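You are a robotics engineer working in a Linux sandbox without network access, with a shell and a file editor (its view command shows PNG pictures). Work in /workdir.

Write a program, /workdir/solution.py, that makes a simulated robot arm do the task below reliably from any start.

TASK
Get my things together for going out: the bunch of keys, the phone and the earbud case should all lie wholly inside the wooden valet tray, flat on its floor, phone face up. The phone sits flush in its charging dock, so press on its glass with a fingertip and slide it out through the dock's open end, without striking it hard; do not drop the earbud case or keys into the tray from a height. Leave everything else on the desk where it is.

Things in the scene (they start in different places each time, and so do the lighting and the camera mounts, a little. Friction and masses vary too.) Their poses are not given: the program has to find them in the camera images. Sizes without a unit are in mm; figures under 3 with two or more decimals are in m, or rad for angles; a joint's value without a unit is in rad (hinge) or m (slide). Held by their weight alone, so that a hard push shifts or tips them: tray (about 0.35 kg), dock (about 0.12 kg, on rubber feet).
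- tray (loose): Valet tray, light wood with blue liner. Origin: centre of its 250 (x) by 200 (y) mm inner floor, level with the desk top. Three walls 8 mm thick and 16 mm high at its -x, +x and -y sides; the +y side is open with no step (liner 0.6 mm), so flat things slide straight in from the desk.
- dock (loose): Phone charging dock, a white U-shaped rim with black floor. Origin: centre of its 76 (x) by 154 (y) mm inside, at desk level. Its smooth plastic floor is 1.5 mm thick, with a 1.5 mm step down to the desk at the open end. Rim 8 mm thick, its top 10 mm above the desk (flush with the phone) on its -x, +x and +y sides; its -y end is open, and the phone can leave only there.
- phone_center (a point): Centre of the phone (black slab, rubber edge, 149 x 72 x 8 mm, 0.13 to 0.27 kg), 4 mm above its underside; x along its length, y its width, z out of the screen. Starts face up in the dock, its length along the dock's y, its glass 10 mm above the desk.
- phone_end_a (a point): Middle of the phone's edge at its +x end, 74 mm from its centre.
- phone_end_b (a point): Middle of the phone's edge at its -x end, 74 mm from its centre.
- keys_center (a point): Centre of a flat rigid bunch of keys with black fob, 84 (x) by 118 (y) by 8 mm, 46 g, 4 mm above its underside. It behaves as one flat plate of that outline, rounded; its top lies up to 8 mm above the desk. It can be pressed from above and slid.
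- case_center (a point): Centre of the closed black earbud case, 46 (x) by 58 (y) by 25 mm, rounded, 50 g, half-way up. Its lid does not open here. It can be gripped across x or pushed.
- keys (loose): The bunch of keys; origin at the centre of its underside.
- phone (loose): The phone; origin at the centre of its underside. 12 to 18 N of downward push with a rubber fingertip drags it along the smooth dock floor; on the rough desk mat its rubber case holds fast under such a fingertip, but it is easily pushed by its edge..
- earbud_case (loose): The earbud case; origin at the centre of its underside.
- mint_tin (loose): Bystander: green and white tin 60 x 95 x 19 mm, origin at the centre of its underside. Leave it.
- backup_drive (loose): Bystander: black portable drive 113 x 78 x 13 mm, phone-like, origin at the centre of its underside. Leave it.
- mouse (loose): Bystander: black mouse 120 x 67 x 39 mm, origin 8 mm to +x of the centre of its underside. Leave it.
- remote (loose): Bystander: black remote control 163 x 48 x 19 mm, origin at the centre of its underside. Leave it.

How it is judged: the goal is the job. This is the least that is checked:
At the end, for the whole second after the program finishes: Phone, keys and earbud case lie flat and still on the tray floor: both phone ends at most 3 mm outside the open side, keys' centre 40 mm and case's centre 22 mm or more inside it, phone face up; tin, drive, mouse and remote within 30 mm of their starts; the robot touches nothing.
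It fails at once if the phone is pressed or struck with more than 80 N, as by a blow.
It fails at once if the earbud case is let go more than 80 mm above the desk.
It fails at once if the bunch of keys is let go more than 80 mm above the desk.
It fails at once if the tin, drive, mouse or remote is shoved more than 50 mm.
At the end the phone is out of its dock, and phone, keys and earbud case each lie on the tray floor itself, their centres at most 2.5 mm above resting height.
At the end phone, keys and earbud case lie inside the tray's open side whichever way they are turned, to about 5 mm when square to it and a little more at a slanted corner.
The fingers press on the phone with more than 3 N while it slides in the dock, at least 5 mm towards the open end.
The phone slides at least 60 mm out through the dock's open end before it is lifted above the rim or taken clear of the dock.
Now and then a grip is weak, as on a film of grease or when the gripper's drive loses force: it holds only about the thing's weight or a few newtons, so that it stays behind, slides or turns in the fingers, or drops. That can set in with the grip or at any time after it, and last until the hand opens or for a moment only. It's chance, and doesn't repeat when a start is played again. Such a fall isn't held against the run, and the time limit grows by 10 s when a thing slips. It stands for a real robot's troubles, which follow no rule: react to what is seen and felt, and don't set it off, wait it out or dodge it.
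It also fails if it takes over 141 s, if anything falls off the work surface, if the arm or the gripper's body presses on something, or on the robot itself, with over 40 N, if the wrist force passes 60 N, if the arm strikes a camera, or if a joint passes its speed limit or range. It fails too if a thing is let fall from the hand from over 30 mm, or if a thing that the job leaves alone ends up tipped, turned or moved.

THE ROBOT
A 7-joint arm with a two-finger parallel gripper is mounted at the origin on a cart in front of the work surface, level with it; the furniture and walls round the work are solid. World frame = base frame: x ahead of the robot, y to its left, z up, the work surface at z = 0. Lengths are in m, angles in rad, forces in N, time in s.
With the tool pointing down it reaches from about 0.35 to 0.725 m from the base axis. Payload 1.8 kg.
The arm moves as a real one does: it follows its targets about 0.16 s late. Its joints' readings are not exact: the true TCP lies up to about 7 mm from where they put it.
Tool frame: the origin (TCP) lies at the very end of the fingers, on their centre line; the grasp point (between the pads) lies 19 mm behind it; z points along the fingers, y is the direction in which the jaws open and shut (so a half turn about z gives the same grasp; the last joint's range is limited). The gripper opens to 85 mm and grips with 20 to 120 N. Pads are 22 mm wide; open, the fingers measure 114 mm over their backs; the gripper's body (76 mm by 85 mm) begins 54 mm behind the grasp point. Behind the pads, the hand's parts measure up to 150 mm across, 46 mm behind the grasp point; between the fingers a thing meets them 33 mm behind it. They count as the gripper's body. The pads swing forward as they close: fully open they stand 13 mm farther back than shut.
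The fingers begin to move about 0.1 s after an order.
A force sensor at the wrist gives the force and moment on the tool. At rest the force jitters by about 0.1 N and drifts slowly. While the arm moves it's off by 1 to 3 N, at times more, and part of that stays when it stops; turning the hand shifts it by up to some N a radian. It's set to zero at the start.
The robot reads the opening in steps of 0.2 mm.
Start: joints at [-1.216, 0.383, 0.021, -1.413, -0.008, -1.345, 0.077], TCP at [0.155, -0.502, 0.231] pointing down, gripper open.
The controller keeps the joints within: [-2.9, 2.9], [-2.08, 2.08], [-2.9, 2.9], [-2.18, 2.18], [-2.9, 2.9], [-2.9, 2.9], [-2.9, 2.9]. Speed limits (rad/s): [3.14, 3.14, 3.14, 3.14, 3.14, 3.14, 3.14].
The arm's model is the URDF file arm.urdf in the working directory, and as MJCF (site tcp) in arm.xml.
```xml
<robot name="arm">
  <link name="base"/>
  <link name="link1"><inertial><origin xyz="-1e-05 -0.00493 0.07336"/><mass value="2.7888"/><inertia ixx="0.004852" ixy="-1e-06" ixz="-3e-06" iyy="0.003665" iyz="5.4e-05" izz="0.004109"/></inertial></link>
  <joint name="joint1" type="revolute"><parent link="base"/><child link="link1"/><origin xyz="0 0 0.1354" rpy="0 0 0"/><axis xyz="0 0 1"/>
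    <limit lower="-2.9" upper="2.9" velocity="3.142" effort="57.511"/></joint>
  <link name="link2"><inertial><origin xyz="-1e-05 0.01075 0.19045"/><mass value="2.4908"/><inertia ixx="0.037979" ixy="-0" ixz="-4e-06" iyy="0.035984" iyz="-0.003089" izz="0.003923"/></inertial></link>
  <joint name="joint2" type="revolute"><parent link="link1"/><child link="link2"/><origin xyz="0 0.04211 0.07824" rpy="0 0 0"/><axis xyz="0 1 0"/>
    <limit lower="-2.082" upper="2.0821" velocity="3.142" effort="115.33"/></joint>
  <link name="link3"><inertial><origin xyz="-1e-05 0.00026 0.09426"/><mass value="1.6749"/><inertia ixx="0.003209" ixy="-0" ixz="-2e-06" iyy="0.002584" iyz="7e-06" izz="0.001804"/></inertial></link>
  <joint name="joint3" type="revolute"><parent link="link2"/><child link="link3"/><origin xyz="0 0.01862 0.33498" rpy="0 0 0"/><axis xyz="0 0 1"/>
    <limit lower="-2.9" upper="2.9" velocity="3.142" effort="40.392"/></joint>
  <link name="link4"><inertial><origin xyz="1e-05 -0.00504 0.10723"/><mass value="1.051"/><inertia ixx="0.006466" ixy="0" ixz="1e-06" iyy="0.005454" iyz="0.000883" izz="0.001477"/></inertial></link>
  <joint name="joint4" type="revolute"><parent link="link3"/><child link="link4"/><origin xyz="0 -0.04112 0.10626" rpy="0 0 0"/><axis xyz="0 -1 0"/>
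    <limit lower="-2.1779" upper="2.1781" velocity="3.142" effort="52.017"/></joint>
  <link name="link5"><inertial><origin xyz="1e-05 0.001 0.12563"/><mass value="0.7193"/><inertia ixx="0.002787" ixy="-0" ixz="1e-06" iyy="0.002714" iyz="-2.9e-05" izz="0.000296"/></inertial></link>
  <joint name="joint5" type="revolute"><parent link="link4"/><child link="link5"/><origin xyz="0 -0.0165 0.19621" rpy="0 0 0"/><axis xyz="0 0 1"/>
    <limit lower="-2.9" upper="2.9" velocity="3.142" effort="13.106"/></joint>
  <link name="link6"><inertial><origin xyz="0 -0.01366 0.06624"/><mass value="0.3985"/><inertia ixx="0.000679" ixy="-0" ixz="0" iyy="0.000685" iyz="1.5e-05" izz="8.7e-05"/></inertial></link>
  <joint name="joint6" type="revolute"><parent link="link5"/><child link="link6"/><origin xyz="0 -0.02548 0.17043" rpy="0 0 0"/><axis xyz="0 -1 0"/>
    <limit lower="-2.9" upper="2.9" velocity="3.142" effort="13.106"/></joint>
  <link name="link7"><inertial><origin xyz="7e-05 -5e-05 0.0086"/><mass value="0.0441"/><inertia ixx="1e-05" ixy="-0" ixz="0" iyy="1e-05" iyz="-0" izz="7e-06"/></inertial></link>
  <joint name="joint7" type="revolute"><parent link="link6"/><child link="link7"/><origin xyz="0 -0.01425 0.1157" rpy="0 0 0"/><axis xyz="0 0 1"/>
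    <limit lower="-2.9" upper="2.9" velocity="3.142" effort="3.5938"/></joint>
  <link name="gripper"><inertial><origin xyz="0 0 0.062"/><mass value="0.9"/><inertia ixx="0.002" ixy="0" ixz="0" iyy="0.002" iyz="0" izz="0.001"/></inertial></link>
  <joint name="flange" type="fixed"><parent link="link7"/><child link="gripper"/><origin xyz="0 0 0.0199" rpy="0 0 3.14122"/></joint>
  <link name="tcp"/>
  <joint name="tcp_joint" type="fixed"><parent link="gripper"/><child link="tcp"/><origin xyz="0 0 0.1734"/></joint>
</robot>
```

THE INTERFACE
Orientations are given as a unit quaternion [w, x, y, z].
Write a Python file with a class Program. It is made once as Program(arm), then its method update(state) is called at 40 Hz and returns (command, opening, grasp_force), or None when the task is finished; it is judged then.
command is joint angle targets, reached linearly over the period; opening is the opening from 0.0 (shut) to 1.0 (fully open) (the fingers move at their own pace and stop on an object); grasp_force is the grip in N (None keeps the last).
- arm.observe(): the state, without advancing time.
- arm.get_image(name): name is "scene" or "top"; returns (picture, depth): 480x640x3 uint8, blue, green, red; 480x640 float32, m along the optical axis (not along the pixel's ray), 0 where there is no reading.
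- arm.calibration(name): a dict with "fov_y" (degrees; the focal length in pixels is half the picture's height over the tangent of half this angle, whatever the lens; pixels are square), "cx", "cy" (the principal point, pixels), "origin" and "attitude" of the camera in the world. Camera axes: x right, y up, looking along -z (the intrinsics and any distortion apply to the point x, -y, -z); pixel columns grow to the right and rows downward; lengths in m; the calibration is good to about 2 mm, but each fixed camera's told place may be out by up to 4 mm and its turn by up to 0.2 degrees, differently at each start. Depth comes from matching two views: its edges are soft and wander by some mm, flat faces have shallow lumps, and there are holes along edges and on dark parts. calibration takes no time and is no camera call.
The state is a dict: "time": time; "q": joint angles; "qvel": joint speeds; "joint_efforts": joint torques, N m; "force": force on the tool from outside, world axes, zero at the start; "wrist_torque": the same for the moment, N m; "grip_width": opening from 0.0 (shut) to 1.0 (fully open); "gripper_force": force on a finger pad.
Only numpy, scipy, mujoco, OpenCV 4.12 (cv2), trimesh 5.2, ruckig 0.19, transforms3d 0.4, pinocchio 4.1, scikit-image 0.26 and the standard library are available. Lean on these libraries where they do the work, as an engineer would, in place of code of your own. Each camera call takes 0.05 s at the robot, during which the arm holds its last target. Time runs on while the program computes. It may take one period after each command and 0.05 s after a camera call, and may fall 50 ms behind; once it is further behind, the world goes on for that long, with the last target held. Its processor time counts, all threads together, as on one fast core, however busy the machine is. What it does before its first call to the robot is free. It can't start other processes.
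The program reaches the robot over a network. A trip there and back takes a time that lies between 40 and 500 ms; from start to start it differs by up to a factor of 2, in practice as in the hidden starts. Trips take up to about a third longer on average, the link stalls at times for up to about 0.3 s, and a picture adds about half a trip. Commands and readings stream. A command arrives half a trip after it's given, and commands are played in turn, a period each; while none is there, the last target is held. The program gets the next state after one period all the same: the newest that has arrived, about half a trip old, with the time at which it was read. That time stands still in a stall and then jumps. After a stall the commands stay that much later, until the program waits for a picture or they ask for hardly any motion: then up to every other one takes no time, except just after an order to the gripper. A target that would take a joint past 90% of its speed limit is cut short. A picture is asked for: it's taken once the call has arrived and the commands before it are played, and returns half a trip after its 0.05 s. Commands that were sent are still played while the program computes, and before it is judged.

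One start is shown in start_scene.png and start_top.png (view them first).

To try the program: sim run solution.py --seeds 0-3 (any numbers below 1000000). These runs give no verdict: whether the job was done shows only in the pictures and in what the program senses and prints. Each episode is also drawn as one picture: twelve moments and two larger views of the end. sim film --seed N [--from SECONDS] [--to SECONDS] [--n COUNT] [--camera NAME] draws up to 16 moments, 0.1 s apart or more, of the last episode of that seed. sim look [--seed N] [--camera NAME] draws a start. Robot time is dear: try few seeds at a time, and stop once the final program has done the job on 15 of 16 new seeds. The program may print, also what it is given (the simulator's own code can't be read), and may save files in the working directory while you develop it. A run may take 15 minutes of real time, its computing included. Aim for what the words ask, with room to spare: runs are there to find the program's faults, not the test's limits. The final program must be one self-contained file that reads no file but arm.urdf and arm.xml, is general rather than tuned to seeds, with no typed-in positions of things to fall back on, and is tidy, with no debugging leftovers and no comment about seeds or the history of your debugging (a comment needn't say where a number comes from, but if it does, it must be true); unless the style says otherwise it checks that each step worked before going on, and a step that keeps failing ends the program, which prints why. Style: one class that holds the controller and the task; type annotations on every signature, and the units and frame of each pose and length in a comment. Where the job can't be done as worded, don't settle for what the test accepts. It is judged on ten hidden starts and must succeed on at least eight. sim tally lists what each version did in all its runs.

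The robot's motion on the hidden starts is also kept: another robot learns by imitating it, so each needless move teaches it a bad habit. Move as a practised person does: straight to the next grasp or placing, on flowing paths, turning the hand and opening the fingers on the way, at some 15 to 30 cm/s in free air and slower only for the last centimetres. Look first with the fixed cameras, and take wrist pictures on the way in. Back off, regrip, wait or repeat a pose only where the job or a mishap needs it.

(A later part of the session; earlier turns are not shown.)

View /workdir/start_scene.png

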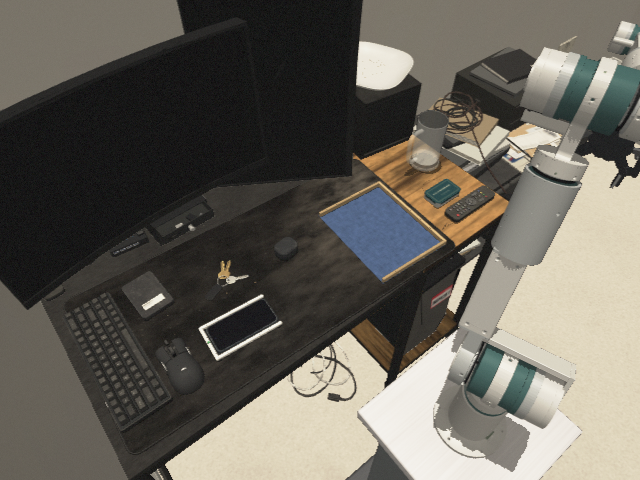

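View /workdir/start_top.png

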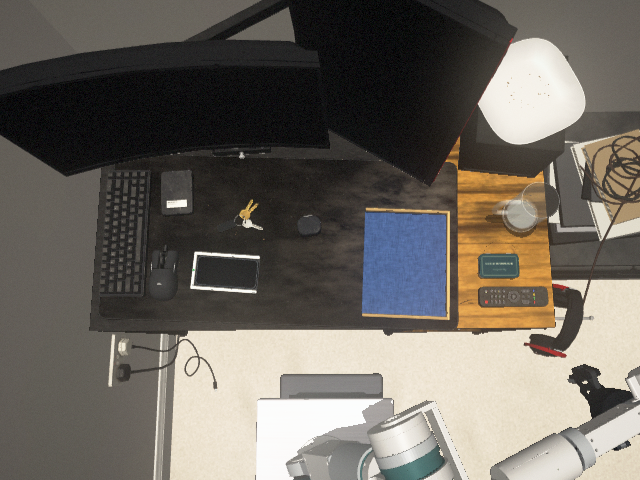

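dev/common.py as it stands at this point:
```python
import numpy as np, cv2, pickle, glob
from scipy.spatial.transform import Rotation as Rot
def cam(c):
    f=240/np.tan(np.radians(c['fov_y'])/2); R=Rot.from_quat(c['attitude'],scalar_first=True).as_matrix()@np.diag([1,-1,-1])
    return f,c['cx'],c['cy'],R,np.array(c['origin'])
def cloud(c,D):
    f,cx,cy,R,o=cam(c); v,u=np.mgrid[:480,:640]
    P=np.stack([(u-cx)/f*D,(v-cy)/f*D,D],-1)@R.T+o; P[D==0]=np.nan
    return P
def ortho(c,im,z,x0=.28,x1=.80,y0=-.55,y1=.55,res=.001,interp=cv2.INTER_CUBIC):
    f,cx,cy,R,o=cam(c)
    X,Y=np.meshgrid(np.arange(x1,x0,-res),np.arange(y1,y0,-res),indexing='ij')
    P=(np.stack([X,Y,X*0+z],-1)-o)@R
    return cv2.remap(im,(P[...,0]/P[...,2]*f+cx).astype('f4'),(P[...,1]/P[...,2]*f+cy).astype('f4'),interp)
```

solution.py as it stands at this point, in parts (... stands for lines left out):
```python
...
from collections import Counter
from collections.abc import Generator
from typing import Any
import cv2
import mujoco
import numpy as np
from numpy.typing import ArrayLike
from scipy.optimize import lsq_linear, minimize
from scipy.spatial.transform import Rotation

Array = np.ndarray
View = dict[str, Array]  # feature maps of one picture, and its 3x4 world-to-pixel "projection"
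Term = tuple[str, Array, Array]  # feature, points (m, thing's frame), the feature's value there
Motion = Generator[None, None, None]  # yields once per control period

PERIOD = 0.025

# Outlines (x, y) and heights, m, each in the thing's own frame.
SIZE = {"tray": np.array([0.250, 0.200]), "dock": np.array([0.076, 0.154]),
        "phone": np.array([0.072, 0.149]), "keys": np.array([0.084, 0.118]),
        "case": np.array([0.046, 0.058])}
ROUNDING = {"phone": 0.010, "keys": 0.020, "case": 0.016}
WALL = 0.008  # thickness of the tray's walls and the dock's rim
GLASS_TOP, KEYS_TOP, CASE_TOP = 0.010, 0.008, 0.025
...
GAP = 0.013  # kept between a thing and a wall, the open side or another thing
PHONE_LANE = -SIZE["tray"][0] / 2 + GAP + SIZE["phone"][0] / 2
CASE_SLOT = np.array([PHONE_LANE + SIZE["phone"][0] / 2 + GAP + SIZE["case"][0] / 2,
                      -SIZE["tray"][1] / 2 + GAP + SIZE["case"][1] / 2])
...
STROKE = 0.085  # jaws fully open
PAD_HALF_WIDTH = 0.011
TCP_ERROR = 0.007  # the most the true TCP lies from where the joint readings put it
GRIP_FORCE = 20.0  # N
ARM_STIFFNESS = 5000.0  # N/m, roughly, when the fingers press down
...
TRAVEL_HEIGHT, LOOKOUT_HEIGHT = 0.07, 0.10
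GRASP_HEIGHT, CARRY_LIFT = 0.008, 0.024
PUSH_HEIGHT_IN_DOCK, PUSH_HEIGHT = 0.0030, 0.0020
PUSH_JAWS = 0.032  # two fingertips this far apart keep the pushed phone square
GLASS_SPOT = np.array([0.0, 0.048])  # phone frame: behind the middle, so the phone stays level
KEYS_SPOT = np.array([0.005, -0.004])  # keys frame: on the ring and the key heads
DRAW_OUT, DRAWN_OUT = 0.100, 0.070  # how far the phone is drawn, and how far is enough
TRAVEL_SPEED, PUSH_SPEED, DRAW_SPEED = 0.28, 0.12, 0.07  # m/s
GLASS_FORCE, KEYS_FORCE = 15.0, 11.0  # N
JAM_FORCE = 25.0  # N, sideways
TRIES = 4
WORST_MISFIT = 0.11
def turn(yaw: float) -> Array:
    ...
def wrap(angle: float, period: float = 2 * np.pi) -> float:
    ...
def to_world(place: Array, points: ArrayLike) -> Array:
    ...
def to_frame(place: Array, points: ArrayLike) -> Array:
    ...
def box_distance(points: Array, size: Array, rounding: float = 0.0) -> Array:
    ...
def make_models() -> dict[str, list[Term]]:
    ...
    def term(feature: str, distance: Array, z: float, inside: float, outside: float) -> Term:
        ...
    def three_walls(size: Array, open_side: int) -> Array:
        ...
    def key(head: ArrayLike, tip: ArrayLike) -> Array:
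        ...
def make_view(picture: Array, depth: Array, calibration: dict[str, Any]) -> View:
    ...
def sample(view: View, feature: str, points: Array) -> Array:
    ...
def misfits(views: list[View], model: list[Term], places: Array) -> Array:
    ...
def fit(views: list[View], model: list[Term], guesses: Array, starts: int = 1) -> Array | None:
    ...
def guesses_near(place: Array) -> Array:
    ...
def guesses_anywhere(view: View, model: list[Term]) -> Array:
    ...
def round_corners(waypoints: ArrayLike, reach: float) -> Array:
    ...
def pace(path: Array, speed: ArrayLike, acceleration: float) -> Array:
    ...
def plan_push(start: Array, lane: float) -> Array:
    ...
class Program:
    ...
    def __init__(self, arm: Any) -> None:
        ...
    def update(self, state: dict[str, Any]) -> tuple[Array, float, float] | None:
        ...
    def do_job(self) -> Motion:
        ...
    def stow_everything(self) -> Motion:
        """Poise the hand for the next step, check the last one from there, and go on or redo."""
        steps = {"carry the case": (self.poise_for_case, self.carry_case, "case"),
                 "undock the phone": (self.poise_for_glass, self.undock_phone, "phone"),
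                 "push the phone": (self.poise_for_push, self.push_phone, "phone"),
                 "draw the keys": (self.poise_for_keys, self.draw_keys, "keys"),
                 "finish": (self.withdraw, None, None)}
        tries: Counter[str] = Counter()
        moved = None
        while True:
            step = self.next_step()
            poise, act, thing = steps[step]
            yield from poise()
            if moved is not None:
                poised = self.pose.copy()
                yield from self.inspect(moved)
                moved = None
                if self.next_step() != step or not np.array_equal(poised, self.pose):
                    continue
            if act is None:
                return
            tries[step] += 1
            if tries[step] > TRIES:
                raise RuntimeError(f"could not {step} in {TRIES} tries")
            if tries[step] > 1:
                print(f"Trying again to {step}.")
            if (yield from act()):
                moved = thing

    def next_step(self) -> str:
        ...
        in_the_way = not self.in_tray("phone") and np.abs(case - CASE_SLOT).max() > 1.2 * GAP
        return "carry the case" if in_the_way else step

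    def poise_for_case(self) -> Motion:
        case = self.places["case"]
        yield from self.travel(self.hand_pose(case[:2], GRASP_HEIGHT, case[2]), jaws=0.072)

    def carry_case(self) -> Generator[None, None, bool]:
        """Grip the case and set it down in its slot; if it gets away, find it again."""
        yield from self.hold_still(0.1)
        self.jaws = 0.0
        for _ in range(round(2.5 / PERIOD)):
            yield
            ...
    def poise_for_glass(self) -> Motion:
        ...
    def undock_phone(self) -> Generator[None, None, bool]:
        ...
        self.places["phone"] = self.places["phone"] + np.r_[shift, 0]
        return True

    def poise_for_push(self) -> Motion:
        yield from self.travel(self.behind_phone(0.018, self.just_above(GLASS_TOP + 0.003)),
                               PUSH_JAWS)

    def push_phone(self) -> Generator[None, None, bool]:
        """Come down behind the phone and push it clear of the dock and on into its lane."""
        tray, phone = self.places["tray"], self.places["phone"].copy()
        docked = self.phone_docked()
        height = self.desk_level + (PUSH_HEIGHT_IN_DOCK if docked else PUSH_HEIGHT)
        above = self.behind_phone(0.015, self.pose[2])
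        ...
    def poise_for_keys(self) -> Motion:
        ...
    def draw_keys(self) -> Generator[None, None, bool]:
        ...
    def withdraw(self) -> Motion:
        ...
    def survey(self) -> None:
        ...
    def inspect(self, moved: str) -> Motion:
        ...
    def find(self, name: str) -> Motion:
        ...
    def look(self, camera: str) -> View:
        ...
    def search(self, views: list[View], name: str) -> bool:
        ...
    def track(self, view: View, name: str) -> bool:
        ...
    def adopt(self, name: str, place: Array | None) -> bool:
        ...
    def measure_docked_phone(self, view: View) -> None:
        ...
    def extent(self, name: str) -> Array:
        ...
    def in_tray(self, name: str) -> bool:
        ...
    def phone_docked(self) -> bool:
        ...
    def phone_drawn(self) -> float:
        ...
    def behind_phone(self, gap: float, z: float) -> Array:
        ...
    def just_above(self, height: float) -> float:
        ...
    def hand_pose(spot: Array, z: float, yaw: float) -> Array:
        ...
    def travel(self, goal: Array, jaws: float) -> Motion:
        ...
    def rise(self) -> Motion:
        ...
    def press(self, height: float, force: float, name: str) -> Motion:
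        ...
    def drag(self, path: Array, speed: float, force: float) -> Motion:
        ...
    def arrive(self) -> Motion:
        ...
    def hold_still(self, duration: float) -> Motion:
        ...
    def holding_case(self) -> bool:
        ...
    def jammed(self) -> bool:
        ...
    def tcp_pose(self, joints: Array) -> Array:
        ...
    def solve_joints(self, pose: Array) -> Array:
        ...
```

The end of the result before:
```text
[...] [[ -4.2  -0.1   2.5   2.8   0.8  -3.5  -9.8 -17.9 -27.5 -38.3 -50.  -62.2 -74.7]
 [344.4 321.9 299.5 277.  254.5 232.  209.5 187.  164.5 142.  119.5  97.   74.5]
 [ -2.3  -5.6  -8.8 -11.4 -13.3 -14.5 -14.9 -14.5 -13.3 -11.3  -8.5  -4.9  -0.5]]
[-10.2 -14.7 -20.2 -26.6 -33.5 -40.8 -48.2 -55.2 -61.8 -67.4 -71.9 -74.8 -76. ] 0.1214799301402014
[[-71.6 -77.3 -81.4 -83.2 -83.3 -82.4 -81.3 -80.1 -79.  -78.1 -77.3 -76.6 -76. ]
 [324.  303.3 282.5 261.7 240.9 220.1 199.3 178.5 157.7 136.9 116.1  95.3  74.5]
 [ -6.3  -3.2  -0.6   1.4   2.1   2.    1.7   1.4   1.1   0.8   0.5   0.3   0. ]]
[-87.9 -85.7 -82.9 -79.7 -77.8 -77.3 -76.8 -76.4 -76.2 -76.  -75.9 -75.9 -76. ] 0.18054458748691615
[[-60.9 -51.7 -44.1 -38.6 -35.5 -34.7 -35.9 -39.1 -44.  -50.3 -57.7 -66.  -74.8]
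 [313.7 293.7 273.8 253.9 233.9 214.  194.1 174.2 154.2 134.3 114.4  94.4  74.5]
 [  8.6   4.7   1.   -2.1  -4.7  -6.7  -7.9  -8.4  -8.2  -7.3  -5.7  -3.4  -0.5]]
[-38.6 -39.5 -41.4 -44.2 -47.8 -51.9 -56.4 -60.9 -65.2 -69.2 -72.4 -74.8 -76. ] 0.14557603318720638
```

```bash
cd /workdir; sed -i 's/^PERIOD = 0.025/cv2.setNumThreads(1)\n\nPERIOD = 0.025/' solution.py; cat > dev/wrap.py <<'E'

import pickle, time, sys
_Base = Program
np.set_printoptions(precision=1, suppress=True, linewidth=200)
class _Arm:
    def __init__(s, arm): s.a=arm; s.pics=[]
    def observe(s): return s.a.observe()
    def calibration(s,c): return s.a.calibration(c)
    def get_image(s,c):
        im=s.a.get_image(c); s.pics.append((c,im,s.a.calibration(c),s.a.observe())); return im
class Program(_Base):
    def __init__(s, arm):
        s.log=[]; super().__init__(_Arm(arm))
    def show(s,t):
        T=s.places['tray']
        print(t,round(s.state['time'],1),'tray',T*[1000,1000,57.3],{k:np.r_[to_frame(T,v[:2])*1000,wrap(v[2]-T[2])*57.3] for k,v in s.places.items() if k!='tray'},'desk',s.desk_level and round(s.desk_level*1000,1))
    def survey(s):
        super().survey(); s.show('survey'); s.first=dict(s.places); print('shift',s.camera_shift['top']*1000)
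    def inspect(s,m):
        exp=s.places[m].copy()
        yield from super().inspect(m)
        d=s.places[m]-exp; print('  ',m,'err',np.r_[d[:2]*1000,wrap(d[2],np.pi)*57.3],'tray moved',(s.places['tray']-s.first['tray'])*[1000,1000,57.3])
    def update(s,st):
        r=super().update(st); g=s.task; names=[]
        while g is not None and getattr(g,'gi_frame',None): names.append(g.gi_code.co_name); g=g.gi_yieldfrom
        s.log.append(('/'.join(names[2:]),st,s.pose.copy(),s.tcp_pose(st['q']),s.jaws,s.tare.copy()))
        if r is None:
            s.show('end'); v=s.look('top'); p=fit([v],s.models['dock'],guesses_near(s.places['dock']))
            print('dock moved',None if p is None else (p-s.first['dock'])*[1000,1000,57.3])
            for tag in ('undock_phone/drag','draw_keys/drag','push_phone','carry_case'):
                F=np.array([l[1]['force']-l[5] for l in s.log if l[0].startswith(tag)][20:])
                if len(F): print(tag,'Fz',np.percentile(F[:,2],[0,10,50,90,100]),'Fxy max',np.linalg.norm(F[:,:2],axis=1).max().round(1))
            f='data/run_%d_%d.pkl'%(s.first['tray'][0]*1e3,-s.first['tray'][1]*1e3); print(f)
            pickle.dump((s.log,s.arm.pics,s.first,s.camera_shift),open(f,'wb'))
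        return r
E
cat > dev/go.sh <<'E'
cd /workdir; cat solution.py dev/wrap.py > dev/logged.py; sim run dev/logged.py --seeds $1
E
cat > dev/lg.py <<'E'
import sys; from common import *
np.set_printoptions(precision=1,suppress=True,linewidth=200)
log=pickle.load(open(sys.argv[1],'rb'))[0]; n=int(sys.argv[2]); pat=sys.argv[3:] or ['']
for i,(tag,st,c,m,j,t) in enumerate(log):
    if i%n==0 and any(p in tag for p in pat): print(i,tag[-22:],round(st['time'],2),c*[1000,1000,1000,57.3],m[:3]*1000,st['force']-t,round(j*1000),round(st['grip_width']*85,1),round(st['gripper_force'],1),'Mz',round(st['wrist_torque'][2],3))
E
bash dev/go.sh 0
```

```text
seed 0: ran (30.0 s, 0.84 s of it while the program computed)
  peaks (forces smoothed over 0.04 s; joint_speed as a share of its limit): {'wrist_N': 21.09, 'joint_speed': 0.29}
  printed:
    survey 0.0 tray [ 477.  -181.8    0.8] {'dock': array([-48.9, 412.4,  -3.4]), 'keys': array([ 90.9, 238. ,  -4.1]), 'phone': array([-48.9, 412.4,  -3.4]), 'case': array([ 92.6, 398.5, -15. ])} desk None
    shift [-4.7  0.1  0. ]
       case err [-2.5  0.2  7.1] tray moved [0.1 0.1 0. ]
       phone err [0.1 1.5 0. ] tray moved [0.1 0.1 0. ]
       phone err [0.1 3.6 0.7] tray moved [-0.   0.1  0.1]
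       keys err [-1.5  3.3  1.6] tray moved [0.2 0.  0.1]
    Done: the earbud case, the phone and the keys are in the tray.
    end 28.0 tray [ 477.1 -181.8    0.9] {'dock': array([-48.5, 412.5,  -3.5]), 'keys': array([65.5, 24.9, -2.6]), 'phone': array([-77.8,   3.5,   0.6]), 'case': array([ -6.5, -57.8,   7.1])} desk 3.4
    dock moved None
    undock_phone/drag Fz [15.4 16.6 17.3 18.9 21. ] Fxy max 8.1
    draw_keys/drag Fz [ 8.4  9.8 14.4 15.8 16.7] Fxy max 4.3
    push_phone Fz [-1.8 -0.9  0.4  1.2  2. ] Fxy max 2.8
    carry_case Fz [-2.5 -1.2 -0.1  4.2  6.6] Fxy max 4.0
    data/run_476_181.pkl
seed 0 drawn, picture: /workdir/pics/film_8_0.png
1 run
```

View /workdir/pics/film_8_0.png

```bash
cd /workdir; python dev/lg.py data/run_476_181.pkl 6
```

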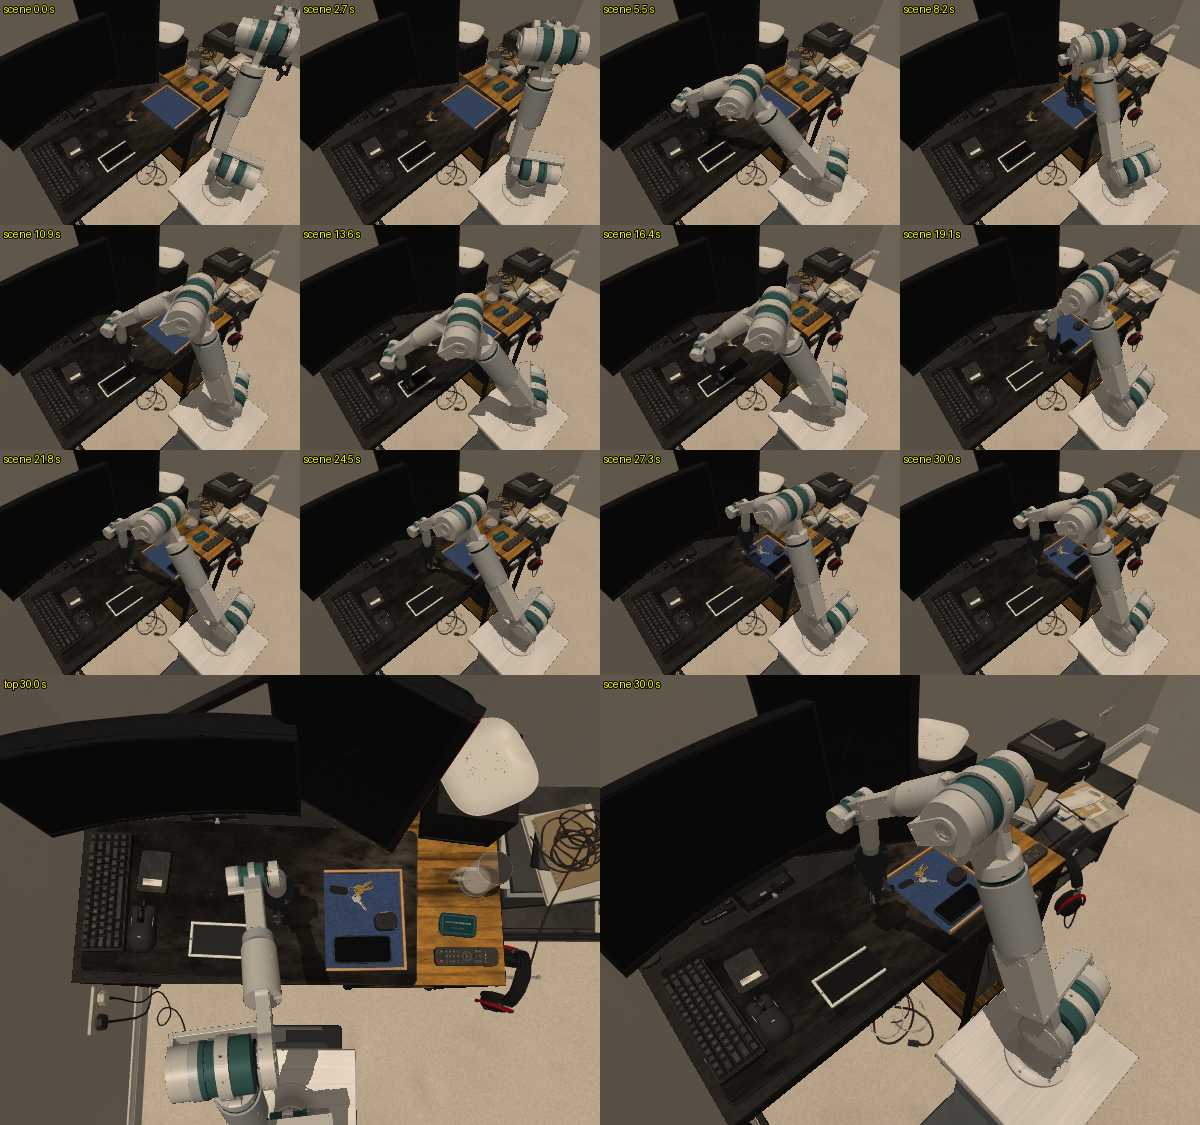

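```text
0 poise_for_case/travel 0.0 [ 161.7 -498.4  229.3  -72.4] [ 161.5 -498.8  229.3] [0. 0. 0.] 72 84.9 0.0 Mz -0.005
6 poise_for_case/travel 1.57 [ 165.9 -490.9  227.8  -72.8] [ 161.5 -498.8  229.3] [0.1 0.1 0. ] 72 84.9 0.0 Mz 0.002
12 poise_for_case/travel 1.7 [ 176.7 -471.7  224.1  -73.6] [ 161.5 -498.8  229.3] [ 0.1 -0.1 -0.1] 72 84.9 0.0 Mz 0.007
18 poise_for_case/travel 1.83 [ 194.  -440.9  218.2  -75. ] [ 160.6 -498.9  229.5] [-0.1 -0.2 -0. ] 72 80.6 0.0 Mz -0.012
24 poise_for_case/travel 1.98 [ 214.2 -404.9  211.3  -76.6] [ 164.8 -492.5  227.9] [ 0.1 -0.8 -0.1] 72 72.1 0.0 Mz -0.01
30 poise_for_case/travel 2.14 [ 234.4 -369.   204.4  -78.2] [ 175.3 -474.1  224.6] [-1.3  0.5  0.3] 72 72.1 0.0 Mz 0.005
36 poise_for_case/travel 2.27 [ 254.5 -333.1  197.5  -79.8] [ 189.7 -449.5  220.1] [0.9 0.4 0.6] 72 72.1 0.0 Mz 0.009
42 poise_for_case/travel 2.48 [ 274.7 -297.1  190.6  -81.4] [ 216.1 -403.5  212. ] [-0.7  0.7 -0.4] 72 72.1 0.0 Mz -0.005
48 poise_for_case/travel 2.62 [ 294.9 -261.2  183.7  -83. ] [ 230.5 -378.6  207. ] [ 0.8 -1.3  0.5] 72 72.1 0.0 Mz -0.003
54 poise_for_case/travel 2.73 [ 315.1 -225.3  176.8  -84.6] [ 237.8 -357.9  202.9] [ 0.7  0.6 -2. ] 72 72.1 0.0 Mz -0.012
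60 poise_for_case/travel 2.92 [ 335.3 -189.3  169.9  -86.2] [ 269.8 -309.9  194. ] [ 2.6  0.3 -0.6] 72 72.1 0.0 Mz -0.008
66 poise_for_case/travel 3.05 [ 355.5 -153.4  163.   -87.8] [ 286.4 -278.4  188.1] [ 0.  -1.7  1.5] 72 72.1 0.0 Mz 0.007
72 poise_for_case/travel 3.17 [ 375.7 -117.4  156.1  -89.4] [ 302.5 -249.1  182.3] [ 0.3 -0.6 -1.2] 72 72.1 0.0 Mz 0.005
78 poise_for_case/travel 3.37 [395.9 -81.5 149.2 -90.9] [ 328.2 -203.1  173.7] [ 0.7 -1.6 -0.6] 72 72.1 0.0 Mz 0.002
84 poise_for_case/travel 3.5 [416.  -45.6 142.3 -92.5] [ 346.2 -171.3  169. ] [ 2.   0.3 -1.3] 72 72.1 0.0 Mz 0.012
90 poise_for_case/travel 3.66 [436.2  -9.6 135.4 -94.1] [ 367.2 -133.2  161.6] [ 0.1 -0.9 -0.9] 72 72.1 0.0 Mz -0.012
96 poise_for_case/travel 3.77 [456.4  26.3 128.5 -95.7] [ 379.6 -104.3  154.6] [ 1.3 -1.   0.4] 72 72.1 0.0 Mz -0.003
102 poise_for_case/travel 3.97 [476.6  62.2 121.6 -97.3] [404.3 -58.8 145.8] [ 0.9 -0.6 -0.8] 72 72.1 0.0 Mz 0.001
108 poise_for_case/travel 4.08 [496.8  98.2 114.7 -98.9] [418.8 -33.1 140.9] [ 2.2 -1.4  1.1] 72 72.1 0.0 Mz 0.009
114 poise_for_case/travel 4.2 [ 516.9  134.   107.2 -100.5] [435.4  -3.4 135.2] [ 2.5 -1.8  1. ] 72 72.1 0.0 Mz 0.001
120 poise_for_case/travel 4.42 [ 536.5  168.9   95.1 -102.1] [466.3  50.4 125. ] [ 0.2 -0.8 -0.5] 72 72.1 0.0 Mz 0.0
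126 poise_for_case/travel 4.53 [ 553.7  199.4   74.4 -103.4] [480.   74.4 120.5] [ 2.4  0.7 -0.9] 72 72.1 0.0 Mz 0.002
132 poise_for_case/travel 4.72 [ 562.9  215.8   46.1 -104.2] [505.7 120.2 111.4] [ 1.2 -1.7  0.1] 72 72.1 0.0 Mz -0.008
138 poise_for_case/travel 4.84 [ 564.1  218.    20.9 -104.3] [522.3 149.8 103.2] [ 1.6 -1.4  0.1] 72 72.1 0.0 Mz -0.008
144 poise_for_case/travel 5.02 [ 564.1  218.     9.  -104.3] [543.2 188.7  84.2] [ 3.  -1.9 -0.1] 72 72.1 0.0 Mz 0.008
150 carry_case/hold_still 5.17 [ 564.1  218.     8.  -104.3] [555.1 211.7  58.6] [ 2.1 -3.  -1. ] 72 72.1 0.0 Mz 0.01
156 carry_case 5.3 [ 564.1  218.     8.  -104.3] [558.4 219.8  36.2] [ 2.3 -1.  -1.1] 0 72.1 0.0 Mz 0.013
162 carry_case 5.45 [ 564.1  218.     8.  -104.3] [563.7 220.8  18.7] [ 1.6 -0.8 -0.2] 0 72.1 0.0 Mz -0.009
168 carry_case 5.62 [ 564.1  218.     8.  -104.3] [564.5 219.9  10.7] [ 1.6 -0.6  0.1] 0 71.5 0.0 Mz 0.008
174 carry_case 5.72 [ 564.1  218.     8.  -104.3] [564.5 219.3   9.4] [ 2.2 -1.3 -0.1] 0 57.9 0.0 Mz 0.01
180 carry_case 5.92 [ 564.1  218.    11.9 -104.3] [564.9 218.5   9.2] [ 2.3 -0.7  2.9] 0 44.4 20.8 Mz 0.006
186 carry_case 6.08 [ 563.2  213.5   25.3 -104.1] [564.9 218.5   9.2] [ 1.9 -0.7  4.4] 0 44.4 20.9 Mz -0.01
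192 carry_case 6.22 [ 558.8  191.3   32.  -103.4] [564.9 218.5   9.1] [ 1.9 -0.8  4.8] 0 44.4 21.0 Mz -0.004
198 carry_case 6.37 [ 552.   156.8   32.  -102.2] [563.6 217.9   9.2] [ 2.8 -1.1  1.4] 0 44.4 20.7 Mz -0.006
204 carry_case 6.52 [ 543.9  115.8   32.  -100.9] [560.2 214.5  18. ] [ 0.4 -1.5 -0.9] 0 44.4 20.5 Mz -0.019
210 carry_case 6.63 [535.8  74.7  32.  -99.5] [561.  206.3  26.2] [ 1.8  0.1 -0.4] 0 44.4 20.5 Mz 0.005
216 carry_case 6.83 [527.7  33.6  32.  -98.2] [554.3 170.2  30.8] [ 3.1 -0.8 -0.3] 0 44.4 20.5 Mz 0.002
222 carry_case 6.97 [519.6  -7.4  32.  -96.9] [547.9 133.5  31.5] [ 1.9 -0.8 -0.2] 0 44.4 20.5 Mz -0.013
228 carry_case 7.12 [511.5 -48.5  32.  -95.5] [539.6  90.5  31.7] [ 1. -0.  1.] 0 44.4 20.5 Mz 0.002
234 carry_case 7.25 [503.4 -89.5  32.  -94.2] [532.8  56.3  31.8] [ 1.   0.2 -1.7] 0 44.4 20.5 Mz -0.004
240 carry_case 7.41 [ 495.3 -130.6   32.   -92.8] [524.2  12.9  31.9] [0.8 0.8 0. ] 0 44.4 20.5 Mz 0.009
246 carry_case 7.58 [ 487.2 -171.7   32.   -91.5] [515.2 -32.7  31.9] [ 2.3  0.1 -2.1] 0 44.4 20.5 Mz -0.014
252 carry_case 7.71 [ 480.  -208.1   32.   -90.3] [507.9 -69.1  32. ] [ 0.9  0.9 -0.7] 0 44.4 20.5 Mz -0.002
258 carry_case 7.84 [ 475.2 -232.8   27.3  -89.5] [ 500.6 -105.5   31.9] [ 2.1  0.1 -0.2] 0 44.4 20.5 Mz -0.005
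264 carry_case 7.97 [ 473.8 -239.8   13.7  -89.2] [ 492.3 -139.3   32. ] [ 1.1 -0.1 -0.5] 0 44.4 20.5 Mz -0.005
270 carry_case 8.16 [ 473.8 -239.8    8.   -89.2] [ 480.3 -190.4   33.2] [-0.2 -0.7 -0.5] 0 44.4 20.5 Mz 0.018
276 carry_case/hold_still 8.32 [ 473.8 -239.8    8.   -89.2] [ 473.8 -224.1   30.9] [ 1.1 -1.4  0. ] 0 44.4 20.5 Mz -0.0
282 carry_case/hold_still 8.47 [ 473.8 -239.8    8.   -89.2] [ 470.7 -239.1   20. ] [ 0.3 -1.2 -0.2] 62 44.4 20.5 Mz -0.005
288 poise_for_glass/travel 8.62 [ 473.8 -239.8    8.4  -89.2] [ 471.7 -240.8   11.6] [ 1.1 -1.5 -1.2] 62 44.4 20.5 Mz 0.003
294 poise_for_glass/travel 8.77 [ 473.8 -239.8   17.2  -89.2] [ 472.5 -240.5    8.7] [ 1.5 -0.3 -0.7] 62 45.0 7.6 Mz -0.007
300 poise_for_glass/travel 8.93 [ 473.4 -235.8   38.9  -89.2] [ 473.4 -240.5    8.4] [ 1.  -0.3  0.3] 62 62.4 0.0 Mz 0.017
306 poise_for_glass/travel 9.06 [ 470.9 -210.2   58.3  -89.4] [ 473.6 -240.4    8.3] [ 0.7 -0.4 -0. ] 0 62.4 0.0 Mz 0.008
312 poise_for_glass/travel 9.22 [ 467.1 -169.8   67.4  -89.7] [ 472.3 -239.7   12.6] [ 0.4 -1.1 -1.5] 0 62.4 0.0 Mz 0.023
318 poise_for_glass/travel 9.38 [ 463.2 -128.1   69.9  -90. ] [ 473.2 -237.    32.3] [ 1.3 -0.9  0.5] 0 62.4 0.0 Mz -0.002
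324 poise_for_glass/travel 9.5 [459.2 -86.3  70.  -90.2] [ 474.9 -225.8   49.6] [ 1.2 -1.6  1. ] 0 50.7 0.0 Mz -0.018
330 poise_for_glass/travel 9.67 [455.2 -44.5  70.  -90.5] [ 472.6 -188.1   64.8] [ 1.9 -1.6  1.5] 0 25.5 0.0 Mz 0.004
336 poise_for_glass/travel 9.8 [451.3  -2.7  70.  -90.8] [ 468.9 -151.7   70.1] [ 1.1 -0.1  0.6] 0 5.7 0.0 Mz -0.0
342 poise_for_glass/travel 9.97 [447.3  39.1  70.  -91.1] [ 464.6 -105.3   71.9] [-1.1  0.7 -1.5] 0 0.0 0.0 Mz -0.009
348 poise_for_glass/travel 10.12 [443.3  80.9  70.  -91.4] [460.4 -61.   72.1] [ 1.6  0.4 -1.3] 0 0.0 0.0 Mz 0.003
354 poise_for_glass/travel 10.28 [439.4 122.7  70.  -91.6] [456.4 -19.1  72.2] [-0.4 -1.2  0.1] 0 0.0 0.0 Mz 0.004
360 poise_for_glass/travel 10.4 [435.4 164.6  70.  -91.9] [453.   15.9  72.2] [0.4 0.3 0.6] 0 0.0 0.0 Mz -0.015
366 poise_for_glass/travel 10.57 [431.5 206.3  68.  -92.2] [448.2  62.4  72.2] [ 1.4 -1.3  0.2] 0 0.0 0.0 Mz -0.003
372 poise_for_glass/travel 10.72 [427.6 247.   60.4 -92.5] [440.7 105.9  72.6] [ 2.3 -1.3  0.4] 0 0.0 0.0 Mz -0.001
378 poise_for_glass/travel 10.88 [425.  274.   43.3 -92.6] [436.5 147.5  72.9] [ 0.8 -1.6 -0.1] 0 0.0 0.0 Mz 0.02
384 poise_for_glass/travel 11.02 [424.7 277.9  23.9 -92.7] [432.7 186.9  71.8] [ 2.  -1.3  0.8] 0 0.0 0.0 Mz -0.012
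390 poise_for_glass/travel 11.18 [424.7 277.9  17.  -92.7] [428.5 230.7  66.3] [-0.6  0.3 -0.3] 0 0.0 0.0 Mz 0.004
396 undock_phone/press 11.95 [424.7 277.9  15.8 -92.7] [424.9 278.6  17.6] [ 0.7  0.2 -0.1] 0 0.0 0.0 Mz 0.007
402 undock_phone/press 12.1 [424.7 277.9  14.8 -92.7] [424.7 278.3  17.2] [ 0.2  0.2 -0. ] 0 0.0 0.0 Mz -0.009
408 undock_phone/press 12.27 [424.7 277.9  14.7 -92.7] [424.6 278.2  17.1] [0.1 0.1 0.2] 0 0.0 0.0 Mz -0.001
414 undock_phone/press 12.42 [424.7 277.9  13.7 -92.7] [424.6 278.2  16.1] [-0.3  0.7  0.1] 0 0.0 0.0 Mz 0.003
420 undock_phone/press 12.54 [424.7 277.9  12.7 -92.7] [424.5 278.1  15.1] [0.3 0.5 0.2] 0 0.0 0.0 Mz 0.008
426 undock_phone/press 12.72 [424.7 277.9  12.2 -92.7] [424.7 277.9  14.6] [0.1 0.4 0.1] 0 0.0 0.0 Mz 0.021
432 undock_phone/press 12.86 [424.7 277.9  11.5 -92.7] [424.7 277.9  13.9] [0.  0.5 1.9] 0 -0.0 0.7 Mz 0.002
438 undock_phone/drag 12.97 [424.7 277.6  11.4 -92.7] [424.7 277.9  13.8] [-0.1  0.7  5.3] 0 -0.0 2.5 Mz -0.012
444 undock_phone/drag 13.17 [424.5 274.   11.3 -92.7] [424.7 277.9  13.8] [-0.5  1.   9.1] 0 0.0 4.3 Mz -0.011
450 undock_phone/drag 13.27 [424.1 264.9  11.2 -92.7] [424.7 277.9  13.8] [-1.2  0.6 10.9] 0 0.0 5.3 Mz 0.001
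456 undock_phone/drag 13.46 [423.6 254.5  11.1 -92.7] [424.7 277.9  13.7] [-2.   0.9 14.4] 0 0.0 7.0 Mz -0.007
462 undock_phone/drag 13.57 [423.1 244.   11.1 -92.7] [424.7 277.9  13.6] [-2.9  2.2 20. ] 0 0.0 9.9 Mz 0.001
468 undock_phone/drag 13.75 [422.6 233.5  11.2 -92.7] [425.3 276.5  13.6] [-1.8  6.8 17.4] 0 0.0 8.4 Mz -0.045
474 undock_phone/drag 13.91 [422.1 223.   11.3 -92.7] [426.4 266.3  13.6] [-1.2  5.7 16.4] 0 0.0 7.9 Mz -0.049
480 undock_phone/drag 14.03 [421.6 212.5  11.3 -92.7] [426.  258.3  13.6] [-1.9  5.7 16.7] 0 0.0 8.2 Mz -0.049
486 undock_phone/drag 14.22 [421.2 202.   11.4 -92.7] [425.3 244.9  13.6] [-0.9  6.  16.5] 0 0.0 8.2 Mz -0.065
492 undock_phone/drag 14.37 [420.7 191.5  11.4 -92.7] [424.7 234.4  13.5] [-1.6  6.3 16.9] 0 0.0 8.3 Mz -0.078
498 undock_phone/drag 14.47 [420.2 182.2  11.5 -92.7] [424.3 226.9  13.5] [-1.4  6.5 17.3] 0 0.0 8.4 Mz -0.075
504 undock_phone/drag 14.65 [420.1 178.4  11.5 -92.7] [423.4 214.9  13.5] [-2.1  6.5 17.7] 0 0.0 8.6 Mz -0.044
510 undock_phone/drag 14.81 [420.  178.   11.6 -92.7] [422.5 204.1  13.4] [-1.9  7.9 18.9] 0 0.0 8.9 Mz -0.046
516 poise_for_push/travel 14.97 [420.  178.   18.3 -92.7] [421.7 194.2  13.3] [-2.9  7.4 19.4] 0 0.0 9.3 Mz -0.017
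522 poise_for_push/travel 15.1 [420.5 188.4  32.8 -92.7] [421.3 188.8  13.3] [-2.7  7.8 19.7] 32 0.0 9.5 Mz 0.003
528 poise_for_push/travel 15.26 [421.8 216.6  34.9 -92.7] [421.1 186.2  13.4] [-2.4  6.3 15.6] 32 0.0 7.7 Mz -0.006
534 poise_for_push/travel 15.39 [422.6 233.   25.8 -92.7] [419.9 179.   14.9] [ 0.9 -0.4  0. ] 32 -0.0 0.0 Mz 0.024
540 poise_for_push/travel 15.52 [422.6 233.4  18.9 -92.7] [418.  175.1  23.6] [-1.4 -0.6  0.1] 32 3.6 0.0 Mz -0.021
546 push_phone 16.12 [422.6 233.   17.4 -92.7] [422.  234.   19.5] [ 0.4  0.3 -0. ] 32 32.0 0.0 Mz 0.017
552 push_phone 16.32 [422.5 230.9  10.9 -92.7] [422.8 233.   19. ] [-0.   0.2  0.5] 32 32.0 0.0 Mz -0.01
558 push_phone 16.5 [422.2 225.3   6.9 -92.7] [423.  233.   18.8] [0.1 0.4 0.3] 32 32.0 0.0 Mz 0.003
564 push_phone 16.65 [421.9 217.8   6.8 -92.7] [423.7 233.5  17.5] [-0.   0.3  0.5] 32 32.0 0.0 Mz 0.006
570 push_phone 16.76 [421.5 209.7   6.8 -92.7] [424.7 234.   15.2] [0.2 0.9 0.7] 32 32.0 0.0 Mz -0.001
576 push_phone 16.88 [421.1 199.8   6.8 -92.7] [422.5 232.5  10.2] [0.7 0.9 0.4] 32 32.0 0.0 Mz -0.008
582 push_phone 17.07 [420.5 188.    6.8 -92.7] [421.8 221.7   6.1] [ 0.6 -0.2  0.9] 32 32.0 0.0 Mz 0.001
588 push_phone 17.21 [419.8 173.5   6.8 -92.7] [421.2 214.5   5.1] [ 0.3  0.1 -0.3] 32 32.0 0.0 Mz 0.009
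594 push_phone 17.38 [419.1 156.3   6.8 -92.7] [420.6 205.5   5.8] [-0.   0.7 -1.3] 32 32.0 0.4 Mz 0.008
600 push_phone 17.55 [418.5 138.3   6.6 -92.9] [420.5 192.3   6.5] [ 0.2  2.1 -1.7] 32 32.0 0.4 Mz 0.004
606 push_phone 17.68 [417.8 120.3   5.9 -93.1] [420.1 181.    6.8] [-0.7  2.3 -0.7] 32 32.0 0.4 Mz -0.003
612 push_phone 17.83 [416.8 102.4   5.8 -93.2] [419.5 164.1   6.9] [ 0.4  1.7 -0.3] 32 32.0 0.4 Mz 0.02
618 push_phone 17.98 [415.8  84.4   5.8 -93.2] [419.  146.4   6.8] [-1.2  2.1 -0.2] 32 32.0 0.4 Mz -0.002
624 push_phone 18.14 [414.5  66.4   5.8 -93.2] [418.5 127.8   6.4] [-1.4  1.3  1. ] 32 32.0 0.6 Mz 0.009
630 push_phone 18.3 [413.   48.5   5.8 -93.1] [417.6 107.8   6.1] [1.  0.5 1. ] 32 32.0 0.3 Mz 0.011
636 push_phone 18.38 [411.5  30.6   5.8 -92.9] [417.1  99.6   6. ] [0.8 1.8 2. ] 32 32.0 0.3 Mz 0.021
642 push_phone 18.6 [409.8  12.7   5.8 -92.6] [415.3  73.    6. ] [-1.   1.8  0.6] 32 32.0 0.3 Mz -0.007
648 push_phone 18.75 [408.   -5.2   5.8 -92.3] [413.8  55.2   6. ] [0.3 0.5 1.6] 32 32.0 0.3 Mz 0.009
654 push_phone 18.9 [406.2 -23.1   5.8 -91.9] [412.3  37.3   5.9] [0.5 1.3 0.7] 32 32.0 0.3 Mz -0.007
660 push_phone 19.01 [404.2 -41.    5.8 -91.4] [411.1  24.4   5.9] [-0.2  0.1  0. ] 32 32.0 0.3 Mz -0.014
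666 push_phone 19.17 [402.3 -58.8   5.8 -90.8] [409.2   5.5   5.9] [-0.2  0.4  1.2] 32 32.0 0.3 Mz 0.008
672 push_phone 19.35 [400.4 -76.5   5.8 -90.2] [406.9 -16.3   5.9] [ 0.1  0.3 -0.8] 32 32.0 0.3 Mz 0.014
678 push_phone 19.5 [398.9 -89.8   5.8 -89.6] [405.  -34.2   5.9] [0.2 1.1 0.7] 32 32.0 0.3 Mz 0.007
684 push_phone 19.62 [398.2 -96.4   5.8 -89.3] [403.4 -48.    5.9] [0.4 1.4 0.4] 32 32.0 0.3 Mz 0.002
690 push_phone/hold_still 19.79 [398.1 -97.3   5.8 -89.3] [400.4 -68.7   5.9] [-0.5  1.   0.2] 32 32.0 0.2 Mz 0.009
696 poise_for_keys/travel 19.94 [398.1 -97.3  10.5 -89.3] [397.4 -84.    5.9] [-0.5  0.1  0.1] 32 32.0 0.2 Mz 0.012
702 poise_for_keys/travel 20.1 [398.5 -96.9  28.5 -89.3] [396.1 -95.5   6.5] [ 0.4 -0.2 -0.3] 32 32.0 0.2 Mz -0.005
708 poise_for_keys/travel 20.25 [410.8 -86.1  51.8 -89.3] [397.  -97.7   6.6] [-0.3  0.6 -0.2] 0 32.0 0.2 Mz -0.011
714 poise_for_keys/travel 20.4 [438.3 -61.9  65.2 -89.3] [396.9 -97.8   8.4] [-0.1  0.6 -0.3] 0 32.0 0.0 Mz -0.006
720 poise_for_keys/travel 20.55 [469.7 -34.4  69.6 -89.3] [397.6 -97.9  22.9] [-0.6 -0.3 -0.3] 0 32.0 0.0 Mz 0.013
726 poise_for_keys/travel 20.68 [501.2  -6.7  69.5 -89.2] [403.5 -92.4  40.5] [ 0.1  0.  -0.6] 0 28.6 0.0 Mz -0.007
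732 poise_for_keys/travel 20.85 [532.6  20.8  65.  -89.2] [430.1 -70.8  61.1] [ 0.1 -0.4  2.2] 0 2.6 0.0 Mz 0.001
738 poise_for_keys/travel 20.94 [559.4  44.4  51.7 -89.2] [448.2 -55.3  66.9] [-1.5 -1.4  0.5] 0 0.0 0.0 Mz 0.004
744 poise_for_keys/travel 21.15 [569.3  53.1  29.7 -89.2] [491.2 -17.2  70.7] [0.7 1.  1. ] 0 0.0 0.0 Mz 0.012
750 poise_for_keys/travel 21.29 [569.4  53.1  15.8 -89.2] [520.9   8.9  67.9] [-0.2  1.8  0.3] 0 0.0 0.0 Mz -0.009
756 draw_keys/press 21.98 [569.4  53.1  13.6 -89.2] [570.4  53.4  15.4] [0. 0. 0.] 0 0.0 0.0 Mz 0.001
762 draw_keys/press 22.11 [569.4  53.1  13.1 -89.2] [570.6  53.4  14.9] [ 0.3 -0.1 -0. ] 0 0.0 0.0 Mz 0.001
768 draw_keys/press 22.15 [569.4  53.1  13.  -89.2] [570.6  53.3  14.8] [ 0.1  0.1 -0.2] 0 0.0 0.0 Mz 0.007
774 draw_keys/press 22.44 [569.4  53.1  12.4 -89.2] [570.3  53.4  14.2] [ 0.2  0.2 -0.2] 0 0.0 0.0 Mz -0.014
780 draw_keys/press 22.57 [569.4  53.1  11.9 -89.2] [569.8  53.3  13.7] [0.1 0.2 0.1] 0 0.0 0.0 Mz 0.014
786 draw_keys/press 22.74 [569.4  53.1  11.4 -89.2] [569.5  53.2  13.2] [ 0.3 -0.1  0.1] 0 0.0 0.0 Mz -0.016
792 draw_keys/press 22.88 [569.4  53.1  10.9 -89.2] [569.4  53.2  12.6] [ 0.4  0.3 -0.1] 0 0.0 0.0 Mz 0.014
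798 draw_keys/press 23.05 [569.4  53.1  10.3 -89.2] [569.4  53.1  12.1] [ 0.  -0.2  0.4] 0 0.0 0.0 Mz -0.007
804 draw_keys/press 23.18 [569.4  53.1   9.9 -89.2] [569.4  53.2  11.6] [0.  0.  0.6] 0 0.0 0.4 Mz -0.011
810 draw_keys/press 23.31 [569.4  53.1   9.8 -89.2] [569.4  53.2  11.5] [0.1 0.3 2. ] 0 -0.0 1.0 Mz -0.006
816 draw_keys/drag 23.45 [569.4  52.9   9.6 -89.2] [569.4  53.2  11.4] [-0.   0.1  3.9] 0 -0.0 1.9 Mz 0.002
822 draw_keys/drag 23.64 [569.4  49.3   9.5 -89.2] [569.4  53.1  11.3] [-0.5  0.1  6.6] 0 -0.0 3.3 Mz 0.004
828 draw_keys/drag 23.77 [569.2  39.9   9.4 -89.2] [569.4  53.1  11.3] [-0.7  0.2  7. ] 0 -0.0 3.5 Mz -0.019
834 draw_keys/drag 23.93 [566.1  25.3   9.4 -89.2] [569.4  53.1  11.2] [-0.6  0.1  7.8] 0 -0.0 4.0 Mz -0.016
840 draw_keys/drag 24.06 [558.6   9.    9.3 -89.2] [569.4  53.1  11.2] [-0.9  1.9  9.8] 0 -0.0 5.2 Mz -0.001
846 draw_keys/drag 24.06 [551.4  -7.5   9.3 -89.2] [569.4  53.1  11.2] [-0.9  1.9  9.8] 0 -0.0 5.2 Mz -0.001
852 draw_keys/drag 24.39 [548.  -25.1   9.4 -89.2] [571.4  35.5  11. ] [-0.1  2.6 15.2] 0 -0.0 7.7 Mz 0.023
858 draw_keys/drag 24.5 [546.8 -43.1   9.5 -89.2] [571.1  34.2  11. ] [ 0.8  3.3 15.3] 0 -0.0 7.8 Mz 0.01
864 draw_keys/drag 24.69 [547.  -61.1   9.6 -89.2] [566.2  20.3  11. ] [ 1.   3.6 14.5] 0 -0.0 7.4 Mz 0.017
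870 draw_keys/drag 24.82 [547.3 -79.1   9.6 -89.2] [560.4   7.4  10.9] [ 0.7  2.9 13.8] 0 0.0 7.5 Mz 0.021
876 draw_keys/drag 25.0 [547.5 -97.1   9.7 -89.2] [554.1 -13.2  10.9] [-0.1  2.7 14.8] 0 -0.0 7.7 Mz 0.017
882 draw_keys/drag 25.14 [ 547.8 -115.1    9.8  -89.2] [551.9 -29.9  10.9] [ 0.   2.6 15.9] 0 -0.0 7.9 Mz 0.029
888 draw_keys/drag 25.24 [ 548.1 -133.1    9.9  -89.2] [551.1 -41.9  10.8] [ 1.4  1.7 16.1] 0 -0.0 7.9 Mz 0.018
894 draw_keys/drag 25.42 [ 548.3 -148.7   10.   -89.2] [549.2 -63.4  11. ] [-0.1  3.5 11.6] 0 -0.0 6.1 Mz 0.012
900 draw_keys/drag 25.57 [ 548.5 -158.7   10.   -89.2] [549.  -82.5  11. ] [ 1.1  2.1 11.1] 0 -0.0 5.9 Mz 0.018
906 draw_keys/drag 25.73 [ 548.6 -162.9   10.   -89.2] [ 549.3 -101.5   11. ] [-1.4  3.3 12. ] 0 -0.0 5.8 Mz 0.007
912 draw_keys/drag 25.78 [ 548.6 -163.4   10.   -89.2] [ 549.3 -107.5   11. ] [ 0.1  3.3 11.2] 0 -0.0 5.8 Mz 0.006
918 withdraw/travel 26.02 [ 548.6 -163.4   16.7  -89.2] [ 548.4 -135.6   11.1] [-0.2  2.  11.1] 0 -0.0 5.7 Mz 0.012
924 withdraw/travel 26.17 [ 548.1 -161.3   36.7  -89.2] [ 548.4 -148.    11.1] [ 0.3  2.2 10.5] 0 -0.0 5.8 Mz 0.012
930 withdraw/travel 26.32 [ 543.  -139.5   60.4  -89.2] [ 548.5 -156.2   11.1] [-0.   2.1 11.3] 0 -0.0 5.8 Mz 0.011
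936 withdraw/travel 26.45 [ 534.2 -101.9   76.3  -89.2] [ 548.5 -158.5   11.2] [ 0.4  2.  10.2] 0 -0.0 5.3 Mz 0.024
942 withdraw/travel 26.65 [524.9 -62.1  85.6 -89.2] [ 545.5 -160.3   12.8] [-0.   0.4 -1.2] 0 0.0 0.0 Mz -0.006
948 withdraw/travel 26.79 [515.6 -22.3  92.  -89.2] [ 543.9 -163.    30.9] [-1.6 -0.3 -1. ] 0 0.0 0.0 Mz 0.01
954 withdraw/travel 26.92 [508.6   7.6  96.7 -89.2] [ 543.6 -152.    53.5] [-0.1 -1.1  0. ] 0 0.0 0.0 Mz 0.002
960 withdraw/travel 26.92 [504.7  24.6  99.3 -89.2] [ 543.6 -152.    53.5] [-0.1 -1.1  0. ] 0 0.0 0.0 Mz 0.002
966 inspect/inspect 27.24 [503.7  28.8 100.  -89.2] [529.7 -67.9  85. ] [ 0.3 -0.  -0.5] 0 0.0 0.0 Mz 0.006
```

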